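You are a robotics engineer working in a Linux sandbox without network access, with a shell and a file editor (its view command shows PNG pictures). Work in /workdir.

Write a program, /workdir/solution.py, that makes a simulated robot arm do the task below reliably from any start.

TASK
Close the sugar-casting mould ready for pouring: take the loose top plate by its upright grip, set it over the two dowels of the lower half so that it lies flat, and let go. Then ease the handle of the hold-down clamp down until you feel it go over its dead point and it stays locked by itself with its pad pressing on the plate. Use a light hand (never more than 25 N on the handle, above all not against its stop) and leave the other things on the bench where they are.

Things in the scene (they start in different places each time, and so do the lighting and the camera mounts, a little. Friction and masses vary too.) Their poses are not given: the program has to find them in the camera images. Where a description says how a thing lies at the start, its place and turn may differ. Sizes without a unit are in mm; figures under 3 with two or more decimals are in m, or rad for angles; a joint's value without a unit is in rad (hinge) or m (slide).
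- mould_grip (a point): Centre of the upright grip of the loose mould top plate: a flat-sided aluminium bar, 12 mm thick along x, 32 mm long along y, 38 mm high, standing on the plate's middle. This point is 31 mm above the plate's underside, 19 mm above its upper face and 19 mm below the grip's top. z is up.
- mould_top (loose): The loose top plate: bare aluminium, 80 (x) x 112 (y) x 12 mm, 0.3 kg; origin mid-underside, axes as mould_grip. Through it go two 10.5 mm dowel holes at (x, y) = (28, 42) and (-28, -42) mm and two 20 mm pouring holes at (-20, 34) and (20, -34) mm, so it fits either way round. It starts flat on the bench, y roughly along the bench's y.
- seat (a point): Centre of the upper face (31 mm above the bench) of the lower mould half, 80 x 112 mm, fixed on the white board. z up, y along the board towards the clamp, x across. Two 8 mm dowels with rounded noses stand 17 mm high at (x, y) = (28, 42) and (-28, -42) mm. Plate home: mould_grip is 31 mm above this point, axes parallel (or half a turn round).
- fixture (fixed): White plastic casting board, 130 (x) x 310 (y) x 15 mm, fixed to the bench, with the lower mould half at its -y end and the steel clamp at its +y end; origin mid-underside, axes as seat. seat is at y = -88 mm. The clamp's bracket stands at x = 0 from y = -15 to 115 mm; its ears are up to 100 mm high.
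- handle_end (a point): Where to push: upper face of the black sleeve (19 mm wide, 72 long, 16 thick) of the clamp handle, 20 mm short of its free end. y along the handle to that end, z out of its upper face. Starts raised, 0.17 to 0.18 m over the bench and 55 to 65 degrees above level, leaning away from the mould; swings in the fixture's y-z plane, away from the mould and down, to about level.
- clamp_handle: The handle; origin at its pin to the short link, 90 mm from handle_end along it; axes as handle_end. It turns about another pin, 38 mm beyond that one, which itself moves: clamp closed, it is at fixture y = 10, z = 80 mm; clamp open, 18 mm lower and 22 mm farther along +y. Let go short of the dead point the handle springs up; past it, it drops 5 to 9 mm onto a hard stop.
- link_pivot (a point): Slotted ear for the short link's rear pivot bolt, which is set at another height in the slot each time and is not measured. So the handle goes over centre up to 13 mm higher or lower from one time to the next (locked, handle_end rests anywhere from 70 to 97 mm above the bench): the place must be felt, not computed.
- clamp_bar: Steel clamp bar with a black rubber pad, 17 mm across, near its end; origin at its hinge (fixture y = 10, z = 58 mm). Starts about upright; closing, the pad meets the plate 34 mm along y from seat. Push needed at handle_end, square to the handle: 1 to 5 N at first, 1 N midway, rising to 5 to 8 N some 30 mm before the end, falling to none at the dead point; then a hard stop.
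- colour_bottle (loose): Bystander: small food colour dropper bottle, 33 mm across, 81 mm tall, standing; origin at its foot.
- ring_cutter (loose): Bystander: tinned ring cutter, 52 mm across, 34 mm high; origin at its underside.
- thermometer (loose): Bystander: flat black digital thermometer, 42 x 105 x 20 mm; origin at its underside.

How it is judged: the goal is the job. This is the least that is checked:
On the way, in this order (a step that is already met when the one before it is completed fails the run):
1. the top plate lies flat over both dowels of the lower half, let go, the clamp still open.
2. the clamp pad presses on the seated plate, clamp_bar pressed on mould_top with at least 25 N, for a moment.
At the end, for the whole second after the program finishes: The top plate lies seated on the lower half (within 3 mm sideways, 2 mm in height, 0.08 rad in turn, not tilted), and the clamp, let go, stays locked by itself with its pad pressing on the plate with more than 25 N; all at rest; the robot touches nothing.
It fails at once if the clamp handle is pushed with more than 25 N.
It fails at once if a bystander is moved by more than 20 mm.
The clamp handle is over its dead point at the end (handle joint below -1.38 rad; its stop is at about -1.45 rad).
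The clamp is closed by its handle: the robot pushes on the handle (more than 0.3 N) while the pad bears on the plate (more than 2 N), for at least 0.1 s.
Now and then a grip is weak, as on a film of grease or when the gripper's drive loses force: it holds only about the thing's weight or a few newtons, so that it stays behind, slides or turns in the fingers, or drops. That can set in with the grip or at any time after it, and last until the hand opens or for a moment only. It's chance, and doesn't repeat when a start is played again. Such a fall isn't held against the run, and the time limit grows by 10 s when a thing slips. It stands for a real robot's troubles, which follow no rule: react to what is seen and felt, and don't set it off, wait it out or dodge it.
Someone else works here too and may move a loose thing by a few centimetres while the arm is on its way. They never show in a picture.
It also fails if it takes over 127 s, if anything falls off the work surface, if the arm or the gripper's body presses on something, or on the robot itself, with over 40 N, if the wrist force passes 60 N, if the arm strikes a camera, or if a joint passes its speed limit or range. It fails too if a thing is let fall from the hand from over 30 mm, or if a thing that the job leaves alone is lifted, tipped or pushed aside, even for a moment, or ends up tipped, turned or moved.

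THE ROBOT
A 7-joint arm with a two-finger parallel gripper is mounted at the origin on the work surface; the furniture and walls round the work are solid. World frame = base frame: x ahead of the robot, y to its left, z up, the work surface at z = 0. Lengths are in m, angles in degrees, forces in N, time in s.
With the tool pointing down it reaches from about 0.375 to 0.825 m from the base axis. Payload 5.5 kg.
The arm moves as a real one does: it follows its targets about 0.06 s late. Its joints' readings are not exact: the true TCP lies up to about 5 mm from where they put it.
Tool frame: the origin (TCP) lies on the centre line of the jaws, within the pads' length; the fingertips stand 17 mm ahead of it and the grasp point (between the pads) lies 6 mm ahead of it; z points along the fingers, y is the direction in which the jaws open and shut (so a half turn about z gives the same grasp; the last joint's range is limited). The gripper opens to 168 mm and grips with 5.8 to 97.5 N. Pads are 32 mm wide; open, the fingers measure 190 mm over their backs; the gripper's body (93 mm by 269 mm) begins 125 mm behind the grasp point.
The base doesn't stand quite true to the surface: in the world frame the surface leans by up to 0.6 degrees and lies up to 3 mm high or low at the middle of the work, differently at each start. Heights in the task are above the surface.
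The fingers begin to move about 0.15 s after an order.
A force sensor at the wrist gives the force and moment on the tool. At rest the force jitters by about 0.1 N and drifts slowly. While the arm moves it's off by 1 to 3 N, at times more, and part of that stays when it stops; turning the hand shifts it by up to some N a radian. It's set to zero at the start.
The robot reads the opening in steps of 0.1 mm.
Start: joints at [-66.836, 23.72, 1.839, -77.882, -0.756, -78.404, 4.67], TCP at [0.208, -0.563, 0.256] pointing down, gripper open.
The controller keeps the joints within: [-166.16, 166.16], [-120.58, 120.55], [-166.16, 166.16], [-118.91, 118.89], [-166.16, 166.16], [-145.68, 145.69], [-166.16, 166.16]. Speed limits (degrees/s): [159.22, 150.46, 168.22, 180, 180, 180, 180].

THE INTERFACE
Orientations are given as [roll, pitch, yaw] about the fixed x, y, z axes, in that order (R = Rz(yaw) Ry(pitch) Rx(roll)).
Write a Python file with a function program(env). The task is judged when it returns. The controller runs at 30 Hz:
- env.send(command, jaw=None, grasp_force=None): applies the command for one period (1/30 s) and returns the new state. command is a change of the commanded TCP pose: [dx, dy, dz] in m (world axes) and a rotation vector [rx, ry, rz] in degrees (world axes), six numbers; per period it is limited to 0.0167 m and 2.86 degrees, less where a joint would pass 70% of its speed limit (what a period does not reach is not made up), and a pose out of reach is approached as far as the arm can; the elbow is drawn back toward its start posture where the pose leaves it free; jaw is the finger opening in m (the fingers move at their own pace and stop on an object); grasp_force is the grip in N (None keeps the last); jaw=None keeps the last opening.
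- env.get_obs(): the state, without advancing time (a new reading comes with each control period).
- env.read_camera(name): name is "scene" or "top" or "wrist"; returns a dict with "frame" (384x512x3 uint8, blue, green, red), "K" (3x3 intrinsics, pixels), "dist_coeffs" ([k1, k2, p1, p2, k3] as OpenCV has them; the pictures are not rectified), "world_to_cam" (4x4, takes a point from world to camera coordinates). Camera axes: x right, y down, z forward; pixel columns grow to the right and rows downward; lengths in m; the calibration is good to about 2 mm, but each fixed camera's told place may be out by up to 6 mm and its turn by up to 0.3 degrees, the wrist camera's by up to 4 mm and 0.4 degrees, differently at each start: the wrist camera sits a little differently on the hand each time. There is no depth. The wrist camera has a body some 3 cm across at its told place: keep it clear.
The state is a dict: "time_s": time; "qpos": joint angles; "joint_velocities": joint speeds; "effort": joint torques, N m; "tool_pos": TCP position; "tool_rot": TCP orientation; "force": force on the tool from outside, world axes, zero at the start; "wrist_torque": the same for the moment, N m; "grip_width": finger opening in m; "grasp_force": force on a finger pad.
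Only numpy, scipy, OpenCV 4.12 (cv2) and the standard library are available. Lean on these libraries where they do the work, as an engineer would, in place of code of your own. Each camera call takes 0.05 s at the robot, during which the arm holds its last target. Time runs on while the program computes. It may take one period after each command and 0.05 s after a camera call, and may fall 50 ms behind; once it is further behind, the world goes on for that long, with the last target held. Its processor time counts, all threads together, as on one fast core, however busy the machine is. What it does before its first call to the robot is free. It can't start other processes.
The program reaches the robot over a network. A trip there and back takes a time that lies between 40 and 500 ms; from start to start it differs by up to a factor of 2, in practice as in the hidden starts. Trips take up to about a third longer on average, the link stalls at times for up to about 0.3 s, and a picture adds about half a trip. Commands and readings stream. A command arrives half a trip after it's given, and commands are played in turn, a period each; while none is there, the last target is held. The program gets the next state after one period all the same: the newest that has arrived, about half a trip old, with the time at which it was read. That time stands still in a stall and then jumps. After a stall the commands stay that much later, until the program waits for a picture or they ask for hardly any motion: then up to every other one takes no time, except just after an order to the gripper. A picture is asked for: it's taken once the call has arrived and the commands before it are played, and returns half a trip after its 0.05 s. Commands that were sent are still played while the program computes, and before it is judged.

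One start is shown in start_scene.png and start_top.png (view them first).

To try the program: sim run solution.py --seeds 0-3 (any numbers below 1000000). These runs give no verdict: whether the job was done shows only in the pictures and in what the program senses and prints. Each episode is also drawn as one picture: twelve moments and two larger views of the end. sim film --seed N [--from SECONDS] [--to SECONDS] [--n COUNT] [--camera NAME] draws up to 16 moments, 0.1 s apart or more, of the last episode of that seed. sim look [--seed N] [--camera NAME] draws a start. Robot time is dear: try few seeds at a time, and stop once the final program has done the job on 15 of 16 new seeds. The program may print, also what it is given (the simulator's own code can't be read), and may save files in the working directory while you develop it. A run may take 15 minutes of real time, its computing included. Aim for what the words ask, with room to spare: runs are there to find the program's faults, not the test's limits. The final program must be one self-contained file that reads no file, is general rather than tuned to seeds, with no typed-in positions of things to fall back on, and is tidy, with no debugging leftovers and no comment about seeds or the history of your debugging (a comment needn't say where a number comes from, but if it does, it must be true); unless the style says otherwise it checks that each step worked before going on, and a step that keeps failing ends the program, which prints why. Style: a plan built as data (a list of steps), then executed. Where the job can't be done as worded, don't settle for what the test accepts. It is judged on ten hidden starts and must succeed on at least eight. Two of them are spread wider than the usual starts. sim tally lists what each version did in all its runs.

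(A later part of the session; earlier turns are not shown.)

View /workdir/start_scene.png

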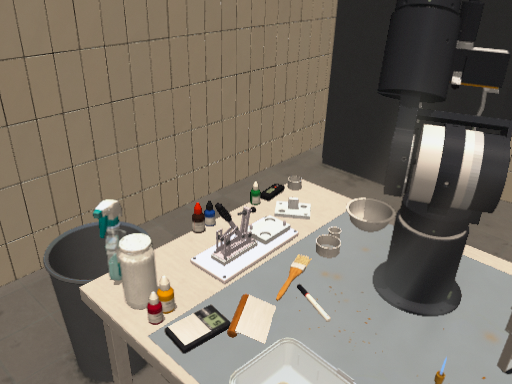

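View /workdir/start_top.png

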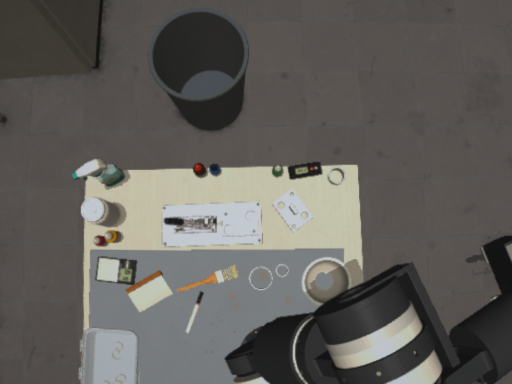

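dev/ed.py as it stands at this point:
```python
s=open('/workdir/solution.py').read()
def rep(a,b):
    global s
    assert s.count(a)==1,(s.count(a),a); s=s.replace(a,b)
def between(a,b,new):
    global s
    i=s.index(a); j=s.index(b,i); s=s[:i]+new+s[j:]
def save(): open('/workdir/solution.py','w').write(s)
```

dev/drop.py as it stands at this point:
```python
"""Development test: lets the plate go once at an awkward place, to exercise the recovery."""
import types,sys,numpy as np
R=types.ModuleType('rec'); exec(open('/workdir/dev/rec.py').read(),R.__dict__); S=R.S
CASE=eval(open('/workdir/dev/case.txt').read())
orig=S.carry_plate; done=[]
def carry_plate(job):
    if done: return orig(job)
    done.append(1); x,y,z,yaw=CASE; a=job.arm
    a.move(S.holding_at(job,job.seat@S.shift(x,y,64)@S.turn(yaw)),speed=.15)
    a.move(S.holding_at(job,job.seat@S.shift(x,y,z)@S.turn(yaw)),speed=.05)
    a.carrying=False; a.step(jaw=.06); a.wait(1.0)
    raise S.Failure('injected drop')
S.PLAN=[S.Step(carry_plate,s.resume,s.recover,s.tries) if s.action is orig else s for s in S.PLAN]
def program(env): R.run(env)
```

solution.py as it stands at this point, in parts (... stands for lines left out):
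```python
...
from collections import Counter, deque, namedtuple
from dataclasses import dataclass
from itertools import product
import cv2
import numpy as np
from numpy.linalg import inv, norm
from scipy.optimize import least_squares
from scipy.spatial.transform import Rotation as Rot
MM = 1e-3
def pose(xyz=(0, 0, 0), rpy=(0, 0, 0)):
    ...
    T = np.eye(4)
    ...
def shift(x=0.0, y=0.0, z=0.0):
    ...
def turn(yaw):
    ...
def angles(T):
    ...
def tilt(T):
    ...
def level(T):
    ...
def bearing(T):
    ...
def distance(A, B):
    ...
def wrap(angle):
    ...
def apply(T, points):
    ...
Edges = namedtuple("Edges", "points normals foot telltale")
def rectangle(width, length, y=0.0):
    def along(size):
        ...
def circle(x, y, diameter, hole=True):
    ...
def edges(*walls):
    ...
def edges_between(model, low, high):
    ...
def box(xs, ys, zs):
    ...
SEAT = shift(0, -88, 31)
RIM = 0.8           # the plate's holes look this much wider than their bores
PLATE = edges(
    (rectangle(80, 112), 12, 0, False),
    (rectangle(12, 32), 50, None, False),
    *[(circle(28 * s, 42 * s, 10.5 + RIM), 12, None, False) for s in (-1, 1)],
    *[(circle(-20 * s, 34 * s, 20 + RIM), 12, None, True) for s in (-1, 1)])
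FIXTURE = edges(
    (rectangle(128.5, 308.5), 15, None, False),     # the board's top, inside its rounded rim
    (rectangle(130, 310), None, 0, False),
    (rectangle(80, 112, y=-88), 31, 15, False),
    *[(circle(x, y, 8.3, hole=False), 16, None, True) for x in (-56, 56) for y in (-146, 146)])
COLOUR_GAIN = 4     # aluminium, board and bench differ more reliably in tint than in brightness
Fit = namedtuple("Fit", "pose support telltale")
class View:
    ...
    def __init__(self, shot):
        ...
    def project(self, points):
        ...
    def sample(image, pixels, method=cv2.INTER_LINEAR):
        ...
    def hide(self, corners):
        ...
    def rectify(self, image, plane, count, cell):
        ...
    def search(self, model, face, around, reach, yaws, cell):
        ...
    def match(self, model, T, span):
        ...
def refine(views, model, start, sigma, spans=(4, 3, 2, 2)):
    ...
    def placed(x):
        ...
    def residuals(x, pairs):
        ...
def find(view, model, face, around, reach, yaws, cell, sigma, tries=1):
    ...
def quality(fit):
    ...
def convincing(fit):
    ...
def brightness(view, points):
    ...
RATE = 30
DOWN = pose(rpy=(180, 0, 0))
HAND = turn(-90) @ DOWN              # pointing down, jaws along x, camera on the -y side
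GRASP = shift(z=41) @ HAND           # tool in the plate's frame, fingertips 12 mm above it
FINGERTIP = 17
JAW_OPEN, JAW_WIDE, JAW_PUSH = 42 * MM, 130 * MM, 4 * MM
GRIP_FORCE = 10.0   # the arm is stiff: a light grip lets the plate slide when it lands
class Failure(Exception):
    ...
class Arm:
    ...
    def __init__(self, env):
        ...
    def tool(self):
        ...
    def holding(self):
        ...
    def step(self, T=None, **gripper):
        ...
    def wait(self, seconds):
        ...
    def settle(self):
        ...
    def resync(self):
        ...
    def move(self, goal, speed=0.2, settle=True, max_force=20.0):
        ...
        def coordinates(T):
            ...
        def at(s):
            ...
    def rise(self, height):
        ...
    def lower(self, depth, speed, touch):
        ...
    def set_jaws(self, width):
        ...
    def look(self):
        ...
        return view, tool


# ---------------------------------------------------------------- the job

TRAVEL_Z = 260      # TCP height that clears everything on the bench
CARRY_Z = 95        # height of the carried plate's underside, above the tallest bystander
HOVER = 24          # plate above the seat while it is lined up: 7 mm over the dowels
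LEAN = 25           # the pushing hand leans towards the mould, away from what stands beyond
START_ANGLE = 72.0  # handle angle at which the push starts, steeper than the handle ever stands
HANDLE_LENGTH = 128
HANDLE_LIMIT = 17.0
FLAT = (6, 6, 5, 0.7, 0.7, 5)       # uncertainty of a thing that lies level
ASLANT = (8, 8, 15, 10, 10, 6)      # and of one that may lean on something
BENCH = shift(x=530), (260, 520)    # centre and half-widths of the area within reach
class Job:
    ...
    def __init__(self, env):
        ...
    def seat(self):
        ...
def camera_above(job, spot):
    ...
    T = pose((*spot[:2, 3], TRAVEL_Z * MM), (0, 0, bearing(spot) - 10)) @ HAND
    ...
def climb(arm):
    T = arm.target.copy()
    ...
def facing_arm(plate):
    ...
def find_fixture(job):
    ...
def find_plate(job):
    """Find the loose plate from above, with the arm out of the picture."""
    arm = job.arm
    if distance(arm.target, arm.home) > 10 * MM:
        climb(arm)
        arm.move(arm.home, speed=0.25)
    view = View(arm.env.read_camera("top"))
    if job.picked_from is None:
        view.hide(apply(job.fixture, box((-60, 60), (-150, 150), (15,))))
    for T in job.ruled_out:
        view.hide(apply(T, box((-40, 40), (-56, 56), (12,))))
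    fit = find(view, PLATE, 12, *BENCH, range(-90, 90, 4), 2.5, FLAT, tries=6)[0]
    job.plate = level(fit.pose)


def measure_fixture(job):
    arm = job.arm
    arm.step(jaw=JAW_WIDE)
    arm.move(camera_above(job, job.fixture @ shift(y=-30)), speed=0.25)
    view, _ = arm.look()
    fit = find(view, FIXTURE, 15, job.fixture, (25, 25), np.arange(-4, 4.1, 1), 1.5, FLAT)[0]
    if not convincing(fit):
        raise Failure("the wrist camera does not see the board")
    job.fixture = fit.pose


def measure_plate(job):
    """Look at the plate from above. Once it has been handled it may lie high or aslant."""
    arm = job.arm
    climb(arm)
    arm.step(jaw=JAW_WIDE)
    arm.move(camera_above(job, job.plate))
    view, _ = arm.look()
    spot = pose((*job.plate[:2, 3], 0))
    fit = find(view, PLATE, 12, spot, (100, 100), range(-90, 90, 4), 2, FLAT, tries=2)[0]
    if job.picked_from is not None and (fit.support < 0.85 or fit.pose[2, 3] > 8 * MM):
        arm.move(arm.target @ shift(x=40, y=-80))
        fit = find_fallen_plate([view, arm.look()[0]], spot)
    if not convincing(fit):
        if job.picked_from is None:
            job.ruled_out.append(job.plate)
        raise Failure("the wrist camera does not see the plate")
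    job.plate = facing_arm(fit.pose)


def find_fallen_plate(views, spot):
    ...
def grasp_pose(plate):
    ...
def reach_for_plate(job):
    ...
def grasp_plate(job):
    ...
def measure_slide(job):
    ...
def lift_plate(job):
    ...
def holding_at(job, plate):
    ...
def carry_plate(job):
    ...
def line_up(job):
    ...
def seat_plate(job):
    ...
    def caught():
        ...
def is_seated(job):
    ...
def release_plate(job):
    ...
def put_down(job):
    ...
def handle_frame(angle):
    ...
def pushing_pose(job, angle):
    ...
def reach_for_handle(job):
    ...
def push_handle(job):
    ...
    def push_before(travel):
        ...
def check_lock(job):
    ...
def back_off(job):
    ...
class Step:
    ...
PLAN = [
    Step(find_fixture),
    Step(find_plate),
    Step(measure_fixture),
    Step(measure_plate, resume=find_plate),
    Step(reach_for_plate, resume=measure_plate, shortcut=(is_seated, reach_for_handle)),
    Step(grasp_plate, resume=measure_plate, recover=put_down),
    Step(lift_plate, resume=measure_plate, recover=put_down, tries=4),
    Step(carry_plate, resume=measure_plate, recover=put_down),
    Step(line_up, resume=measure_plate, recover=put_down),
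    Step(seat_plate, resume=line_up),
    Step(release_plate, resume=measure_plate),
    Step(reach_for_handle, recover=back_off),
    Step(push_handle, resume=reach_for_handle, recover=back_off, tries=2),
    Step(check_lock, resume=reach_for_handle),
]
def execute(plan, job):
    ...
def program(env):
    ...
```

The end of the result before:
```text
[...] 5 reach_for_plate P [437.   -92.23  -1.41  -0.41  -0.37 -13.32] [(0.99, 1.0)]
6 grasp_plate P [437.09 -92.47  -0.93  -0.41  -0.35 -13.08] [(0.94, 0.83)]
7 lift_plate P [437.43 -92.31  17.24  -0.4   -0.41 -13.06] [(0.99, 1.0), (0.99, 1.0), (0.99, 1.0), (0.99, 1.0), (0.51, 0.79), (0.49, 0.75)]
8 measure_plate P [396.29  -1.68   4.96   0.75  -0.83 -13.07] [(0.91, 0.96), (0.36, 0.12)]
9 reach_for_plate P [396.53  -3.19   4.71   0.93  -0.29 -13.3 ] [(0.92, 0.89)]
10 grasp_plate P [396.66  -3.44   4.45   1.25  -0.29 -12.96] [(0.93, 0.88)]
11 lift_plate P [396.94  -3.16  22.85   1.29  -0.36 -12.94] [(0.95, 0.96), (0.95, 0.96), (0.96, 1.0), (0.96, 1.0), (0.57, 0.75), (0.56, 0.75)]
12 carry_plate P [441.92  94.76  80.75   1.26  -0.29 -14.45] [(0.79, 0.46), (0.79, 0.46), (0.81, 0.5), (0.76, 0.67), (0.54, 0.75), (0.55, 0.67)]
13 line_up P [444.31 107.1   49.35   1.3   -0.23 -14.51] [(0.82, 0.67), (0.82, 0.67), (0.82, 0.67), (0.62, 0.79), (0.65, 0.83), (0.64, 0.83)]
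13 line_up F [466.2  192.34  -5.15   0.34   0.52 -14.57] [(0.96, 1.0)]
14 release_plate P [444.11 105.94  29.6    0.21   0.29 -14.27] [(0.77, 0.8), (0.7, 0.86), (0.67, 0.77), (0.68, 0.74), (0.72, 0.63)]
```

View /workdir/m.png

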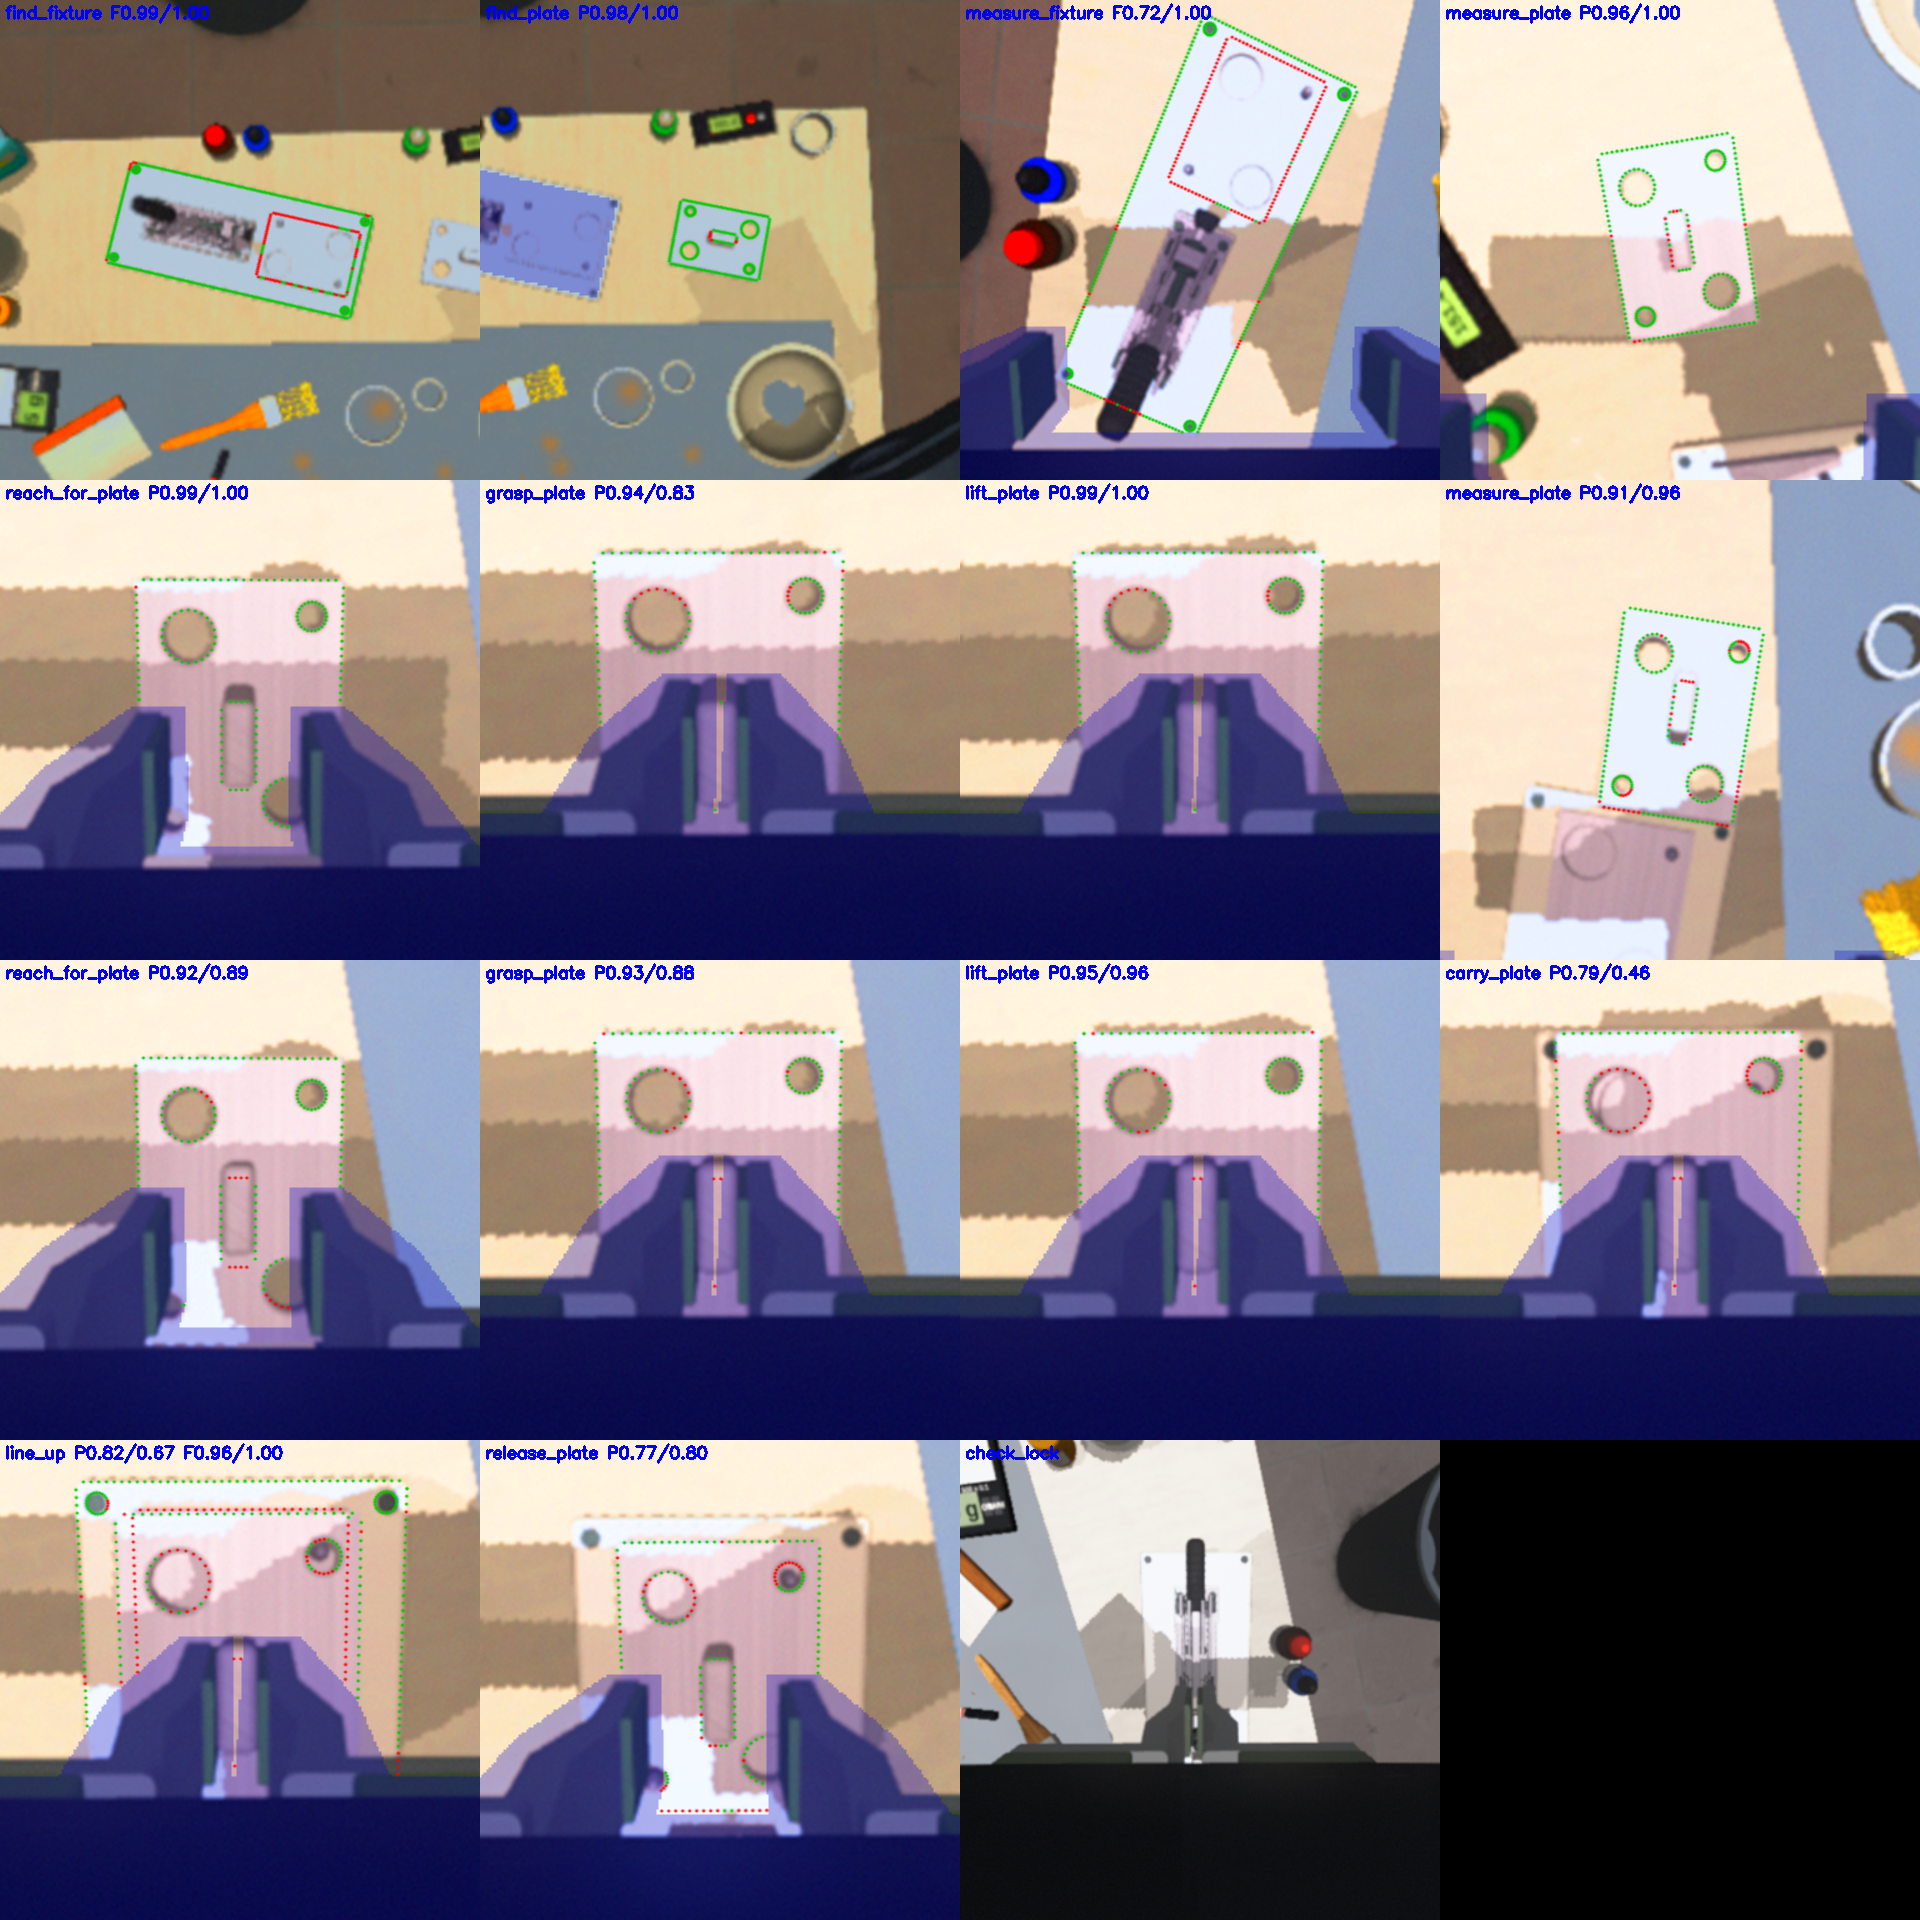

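```bash
cd /workdir; python3 - <<'E'
import sys; sys.path.insert(0,'dev')
from ed import *
between("    fit = find(view, PLATE, 12, spot, (100, 100)","    if not convincing(fit):",'''    if job.picked_from is None:
        fit = find(view, PLATE, 12, spot, (100, 100), range(-90, 90, 4), 2, FLAT, tries=2)[0]
    else:
        arm.move(arm.target @ shift(y=-100))
        fit = find_fallen_plate([view, arm.look()[0]], spot)
''')
rep("HOVER = 24          # plate above the seat while it is lined up: 7 mm over the dowels","HOVER = 27          # plate above the seat while it is lined up: 10 mm over the dowels")
save()
E
echo "(9,-10,22,10)" > dev/case.txt; sim run dev/drop.py --seeds 5 | tee out.txt; python3 dev/show.py $(grep -oP 'tag \K.*' out.txt) | cut -c1-250; cp m.png ma.png
echo "(25,-48,22,-35)" > dev/case.txt; sim run dev/drop.py --seeds 6 | tee out2.txt; python3 dev/show.py $(grep -oP 'tag \K.*' out2.txt) | cut -c1-250
```

View /workdir/ma.png

View /workdir/m.png

```text
seed 5: ran (84.79 s, 3.24 s of it while the program computed)
  peaks (forces smoothed over 0.04 s; joint_speed as a share of its limit): {'wrist_N': 21.05, 'joint_speed': 0.6}
  printed:
    carry_plate failed: injected drop
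    The plate is seated and the clamp is locked.
    tag 12285
seed 5 drawn, picture: /workdir/pics/film_13_5.png
1 run
find_fixture     True     0.0   0.0 F [462.06 228.9   -8.04   0.     0.    -7.58] P  H  
find_plate       True     0.0   0.0 F [462.06 228.9   -8.04   0.     0.    -7.58] P [455.01 -74.24  -1.6    0.     0.    73.17] H  
measure_fixture  True     0.0   7.0 F [460.23 228.4   -4.75   0.4    0.01  -7.87] P [455.01 -74.24  -1.6    0.     0.    73.17] H  
measure_plate    True     7.0   9.6 F [460.23 228.4   -4.75   0.4    0.01  -7.87] P [455.15 -73.38   1.05   0.1   -0.94  72.79] H  
reach_for_plate  True     9.6  13.5 F [460.23 228.4   -4.75   0.4    0.01  -7.87] P [459.56 -72.54  -2.91   0.08  -0.64  72.58] H  
grasp_plate      True    13.5  17.2 F [460.23 228.4   -4.75   0.4    0.01  -7.87] P [459.56 -72.54  -2.91   0.08  -0.64  72.58] H [-0.    0.03 -1.34 -0.   -0.66 -0.18] 
lift_plate       True    17.2  20.2 F [460.23 228.4   -4.75   0.4    0.01  -7.87] P [459.56 -72.54  -2.91   0.08  -0.64  72.58] H [ 0.    0.03 -1.41 -0.   -0.66 -0.18] 
carry_plate      False   20.2  24.6 F [460.23 228.4   -4.75   0.4    0.01  -7.87] P [459.56 -72.54  -2.91   0.08  -0.64  72.58] H [ 0.    0.03 -1.41 -0.   -0.66 -0.18] 
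put_down         True    24.6  25.6 F [460.23 228.4   -4.75   0.4    0.01  -7.87] P [455.8  129.53  48.06   0.     0.     2.12] H  
measure_plate    True    25.6  30.4 F [460.23 228.4   -4.75   0.4    0.01  -7.87] P [461.15 122.54  31.35   9.05  -2.84   7.21] H  
reach_for_plate  True    30.4  34.2 F [460.23 228.4   -4.75   0.4    0.01  -7.87] P [463.87 121.62  33.86   8.76  -3.61   5.29] H  
grasp_plate      True    34.2  37.9 F [460.23 228.4   -4.75   0.4    0.01  -7.87] P [463.87 121.62  33.86   8.76  -3.61   5.29] H [-0.    0.78  0.82  0.09 -0.2   0.31] 
lift_plate       True    37.9  40.2 F [460.23 228.4   -4.75   0.4    0.01  -7.87] P [463.87 121.62  33.86   8.76  -3.61   5.29] H [-0.    0.78  1.04  0.09 -0.2   0.31] 
carry_plate      True    40.2  42.1 F [460.23 228.4   -4.75   0.4    0.01  -7.87] P [463.87 121.62  33.86   8.76  -3.61   5.29] H [ 0.01  0.78 -2.1   0.09 -0.2   0.31] 
line_up          True    42.1  46.9 F [461.86 228.5   -6.16   0.28   0.02  -7.89] P [463.87 121.62  33.86   8.76  -3.61   5.29] H [ 0.01  0.78 -1.79  0.09 -0.2   0.31] ('gap', array([ 0.02, -0.16, 26.78, -0.23, -0.2 ,  0.  ]))
seat_plate       True    46.9  52.0 F [461.86 228.5   -6.16   0.28   0.02  -7.89] P [463.87 121.62  33.86   8.76  -3.61   5.29] H [ 0.01  0.78 -1.79  0.09 -0.2   0.31] ('gap', array([ 0.18, -0.38,  2.13, -0.25, -0.22, -0.  ]))
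release_plate    True    52.0  54.7 F [461.86 228.5   -6.16   0.28   0.02  -7.89] P [451.   141.82  25.26   0.79  -0.23  -7.83] H  
reach_for_handle True    54.7  61.5 F [461.86 228.5   -6.16   0.28   0.02  -7.89] P [451.   141.82  25.26   0.79  -0.23  -7.83] H  
push_handle      True    61.5  78.3 F [461.86 228.5   -6.16   0.28   0.02  -7.89] P [451.   141.82  25.26   0.79  -0.23  -7.83] H  
check_lock       True    78.3  83.2 F [461.86 228.5   -6.16   0.28   0.02  -7.89] P [451.   141.82  25.26   0.79  -0.23  -7.83] H  
1 find_fixture F [462.06 228.9   -8.04   0.28   0.37  -7.58] [(0.97, 0.95), (0.43, 0.11), (0.38, 0.16)]
2 find_plate P [455.01 -74.24  -1.6    0.08  -0.83  73.17] [(0.96, 1.0), (0.53, 0.25), (0.43, 0.33), (0.34, 0.15), (0.45, 0.25), (0.38, 0.4)]
3 measure_fixture F [460.23 228.4   -4.75   0.4    0.01  -7.87] [(0.79, 1.0)]
4 measure_plate P [455.15 -73.38   1.05   0.1   -0.94  72.79] [(1.0, 1.0), (0.26, 0.5)]
5 reach_for_plate P [459.56 -72.54  -2.91   0.08  -0.64  72.58] [(0.87, 0.76)]
6 grasp_plate P [459.99 -72.97  -3.8   -0.11  -0.67  72.39] [(0.85, 0.71)]
7 lift_plate P [459.48 -73.37  14.28  -0.05  -0.59  72.43] [(0.86, 0.62), (0.86, 0.62), (0.86, 0.62), (0.5, 0.75), (0.49, 0.75), (0.49, 0.75)]
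9 measure_plate P [462.22 121.    26.16   2.56  -0.5    6.49] [(0.75, 0.92), (0.68, 0.94), (0.77, 0.9), (0.77, 0.9), (0.74, 0.85), (0.8, 0.92), (0.71, 0.96)]
10 reach_for_plate P [463.87 121.62  33.86   8.76  -3.61   5.29] [(0.81, 0.71)]
11 grasp_plate P [463.01 121.82  35.24   8.77  -3.86   5.58] [(0.84, 0.88)]
12 lift_plate P [464.17 122.1   54.05   8.79  -3.92   5.6 ] [(0.84, 0.88), (0.83, 0.88), (0.85, 0.92), (0.58, 0.46), (0.62, 0.71), (0.62, 0.79)]
13 carry_plate P [447.46 127.46  78.45   0.03  -0.28  -8.  ] [(0.72, 1.0), (0.72, 1.0), (0.72, 1.0), (0.72, 1.0), (0.56, 0.75), (0.49, 0.71)]
14 line_up P [447.82 140.23  53.68  -0.03  -0.14  -7.86] [(0.73, 0.92), (0.72, 0.88), (0.72, 0.88), (0.61, 0.67), (0.5, 0.88), (0.4, 0.33)]
14 line_up F [461.87 228.5   -6.02   0.34   0.02  -7.87] [(0.97, 1.0)]
15 line_up P [449.72 140.86  51.19   0.05  -0.18  -7.9 ] [(0.74, 1.0), (0.73, 1.0), (0.74, 1.0), (0.66, 1.0), (0.52, 0.62), (0.41, 0.88)]
15 line_up F [461.86 228.5   -6.16   0.28   0.02  -7.89] [(0.96, 1.0)]
16 release_plate P [451.   141.82  25.26   0.79  -0.23  -7.83] [(0.73, 0.95), (0.58, 0.95), (0.71, 0.95), (0.56, 0.97), (0.66, 0.97)]
seed 6: ran (78.59 s, 3.36 s of it while the program computed)
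  peaks (forces smoothed over 0.04 s; joint_speed as a share of its limit): {'wrist_N': 18.76, 'joint_speed': 0.62}
  printed:
    carry_plate failed: injected drop
    The plate is seated and the clamp is locked.
    tag 35683
seed 6 drawn, picture: /workdir/pics/film_14_6.png
1 run
find_fixture     True     0.0   0.0 F [428.74 180.14  -7.45   0.     0.    -4.15] P  H  
find_plate       True     0.0   0.0 F [428.74 180.14  -7.45   0.     0.    -4.15] P [ 449.64 -196.45   -5.43    0.      0.    -56.65] H  
measure_fixture  True     0.0   6.0 F [425.97 185.31   0.73   0.52   0.2   -4.49] P [ 449.64 -196.45   -5.43    0.      0.    -56.65] H  
measure_plate    True     6.0   8.7 F [425.97 185.31   0.73   0.52   0.2   -4.49] P [ 447.91 -186.24    3.72   -0.4     0.03  -56.98] H  
reach_for_plate  True     8.7  11.0 F [425.97 185.31   0.73   0.52   0.2   -4.49] P [ 447.56 -187.27    3.59   -0.53   -0.    -57.04] H  
grasp_plate      True    11.0  14.4 F [425.97 185.31   0.73   0.52   0.2   -4.49] P [ 447.56 -187.27    3.59   -0.53   -0.    -57.04] H [-0.   -0.05 -0.01 -0.34 -0.04  0.12] 
lift_plate       True    14.4  16.6 F [425.97 185.31   0.73   0.52   0.2   -4.49] P [ 447.56 -187.27    3.59   -0.53   -0.    -57.04] H [ 0.   -0.05 -0.13 -0.34 -0.04  0.12] 
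carry_plate      False   16.6  21.4 F [425.97 185.31   0.73   0.52   0.2   -4.49] P [ 447.56 -187.27    3.59   -0.53   -0.    -57.04] H [ 0.   -0.05 -0.13 -0.34 -0.04  0.12] 
put_down         True    21.4  22.4 F [425.97 185.31   0.73   0.52   0.2   -4.49] P [440.82  47.05  52.94   0.     0.   -39.49] H  
measure_plate    True    22.4  27.7 F [425.97 185.31   0.73   0.52   0.2   -4.49] P [440.74  48.56  37.12   0.08   1.34 -38.53] H  
reach_for_plate  True    27.7  31.2 F [425.97 185.31   0.73   0.52   0.2   -4.49] P [441.12  47.12  35.24  -0.01   0.41 -38.51] H  
grasp_plate      True    31.2  34.6 F [425.97 185.31   0.73   0.52   0.2   -4.49] P [441.12  47.12  35.24  -0.01   0.41 -38.51] H [-0.   -0.02 -1.12 -0.01  0.36 -0.08] 
lift_plate       True    34.6  36.7 F [425.97 185.31   0.73   0.52   0.2   -4.49] P [441.12  47.12  35.24  -0.01   0.41 -38.51] H [ 0.   -0.02 -0.49 -0.01  0.36 -0.08] 
carry_plate      True    36.7  38.6 F [425.97 185.31   0.73   0.52   0.2   -4.49] P [441.12  47.12  35.24  -0.01   0.41 -38.51] H [ 0.   -0.02 -1.03 -0.01  0.36 -0.08] 
line_up          True    38.6  43.1 F [427.19 185.55   0.59   0.36   0.2   -4.54] P [441.12  47.12  35.24  -0.01   0.41 -38.51] H [ 0.   -0.02 -1.08 -0.01  0.36 -0.08] ('gap', array([ 0.27, -0.31, 27.2 , -0.42,  0.15,  0.02]))
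seat_plate       True    43.1  48.0 F [427.19 185.55   0.59   0.36   0.2   -4.54] P [441.12  47.12  35.24  -0.01   0.41 -38.51] H [ 0.   -0.02 -1.08 -0.01  0.36 -0.08] ('gap', array([ 0.32, -0.5 ,  3.99, -0.43,  0.15,  0.  ]))
release_plate    True    48.0  50.5 F [427.19 185.55   0.59   0.36   0.2   -4.54] P [421.58  96.27  34.8   -0.27  -0.48  -5.31] H  
reach_for_handle True    50.5  57.2 F [427.19 185.55   0.59   0.36   0.2   -4.54] P [421.58  96.27  34.8   -0.27  -0.48  -5.31] H  
push_handle      True    57.2  72.6 F [427.19 185.55   0.59   0.36   0.2   -4.54] P [421.58  96.27  34.8   -0.27  -0.48  -5.31] H  
check_lock       True    72.6  77.0 F [427.19 185.55   0.59   0.36   0.2   -4.54] P [421.58  96.27  34.8   -0.27  -0.48  -5.31] H  
1 find_fixture F [428.74 180.14  -7.45   0.25   0.56  -4.15] [(0.94, 0.93), (0.44, 0.18), (0.36, 0.18)]
2 find_plate P [ 449.64 -196.45   -5.43   -0.24    0.02  -56.65] [(0.95, 1.0), (0.52, 0.25), (0.4, 0.4), (0.42, 0.35), (0.33, 0.06), (0.39, 0.19)]
3 measure_fixture F [425.97 185.31   0.73   0.52   0.2   -4.49] [(0.78, 1.0)]
4 measure_plate P [ 447.91 -186.24    3.72   -0.4     0.03  -56.98] [(0.95, 1.0), (0.3, 0.04)]
5 reach_for_plate P [ 447.56 -187.27    3.59   -0.53   -0.    -57.04] [(0.91, 0.8)]
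6 grasp_plate P [ 447.19 -186.74    3.72   -0.39    0.02  -56.95] [(0.83, 0.5)]
7 lift_plate P [ 448.46 -187.72   23.03   -0.28   -0.13  -56.92] [(0.8, 0.54), (0.8, 0.54), (0.8, 0.54), (0.39, 0.88), (0.4, 0.88), (0.4, 0.88)]
9 measure_plate P [441.16  47.23  36.05  -1.72  -3.39 -38.73] [(0.85, 0.88), (0.73, 0.92), (0.87, 0.88), (0.72, 0.92), (0.85, 0.88), (0.76, 0.81), (0.87, 0.88)]
10 reach_for_plate P [441.12  47.12  35.24  -0.01   0.41 -38.51] [(0.85, 0.7)]
11 grasp_plate P [441.25  46.77  34.65  -0.06   0.36 -38.6 ] [(0.79, 0.5)]
12 lift_plate P [441.63  47.14  54.     0.03   0.32 -38.58] [(0.74, 0.54), (0.74, 0.54), (0.74, 0.54), (0.54, 0.83), (0.51, 0.79), (0.46, 0.71)]
13 carry_plate P [418.44  84.15  86.3   -0.1    0.33  -4.42] [(0.83, 0.83), (0.83, 0.83), (0.84, 0.83), (0.84, 0.83), (0.66, 0.5), (0.5, 0.83)]
14 line_up P [418.24  96.31  58.3   -0.11   0.45  -4.54] [(0.85, 0.79), (0.85, 0.79), (0.85, 0.79), (0.87, 0.88), (0.39, 0.96), (0.47, 0.33)]
14 line_up F [427.18 185.53   0.68   0.44   0.2   -4.51] [(0.98, 1.0)]
15 line_up P [420.96  97.17  58.36  -0.05   0.31  -4.48] [(0.88, 0.83), (0.87, 0.83), (0.88, 0.83), (0.89, 0.83), (0.43, 0.88), (0.38, 0.88)]
15 line_up F [427.19 185.55   0.59   0.36   0.2   -4.54] [(0.96, 1.0)]
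16 release_plate P [421.58  96.27  34.8   -0.27  -0.48  -5.31] [(0.75, 0.78), (0.79, 0.84), (0.7, 0.78), (0.66, 0.62), (0.66, 0.68)]
```

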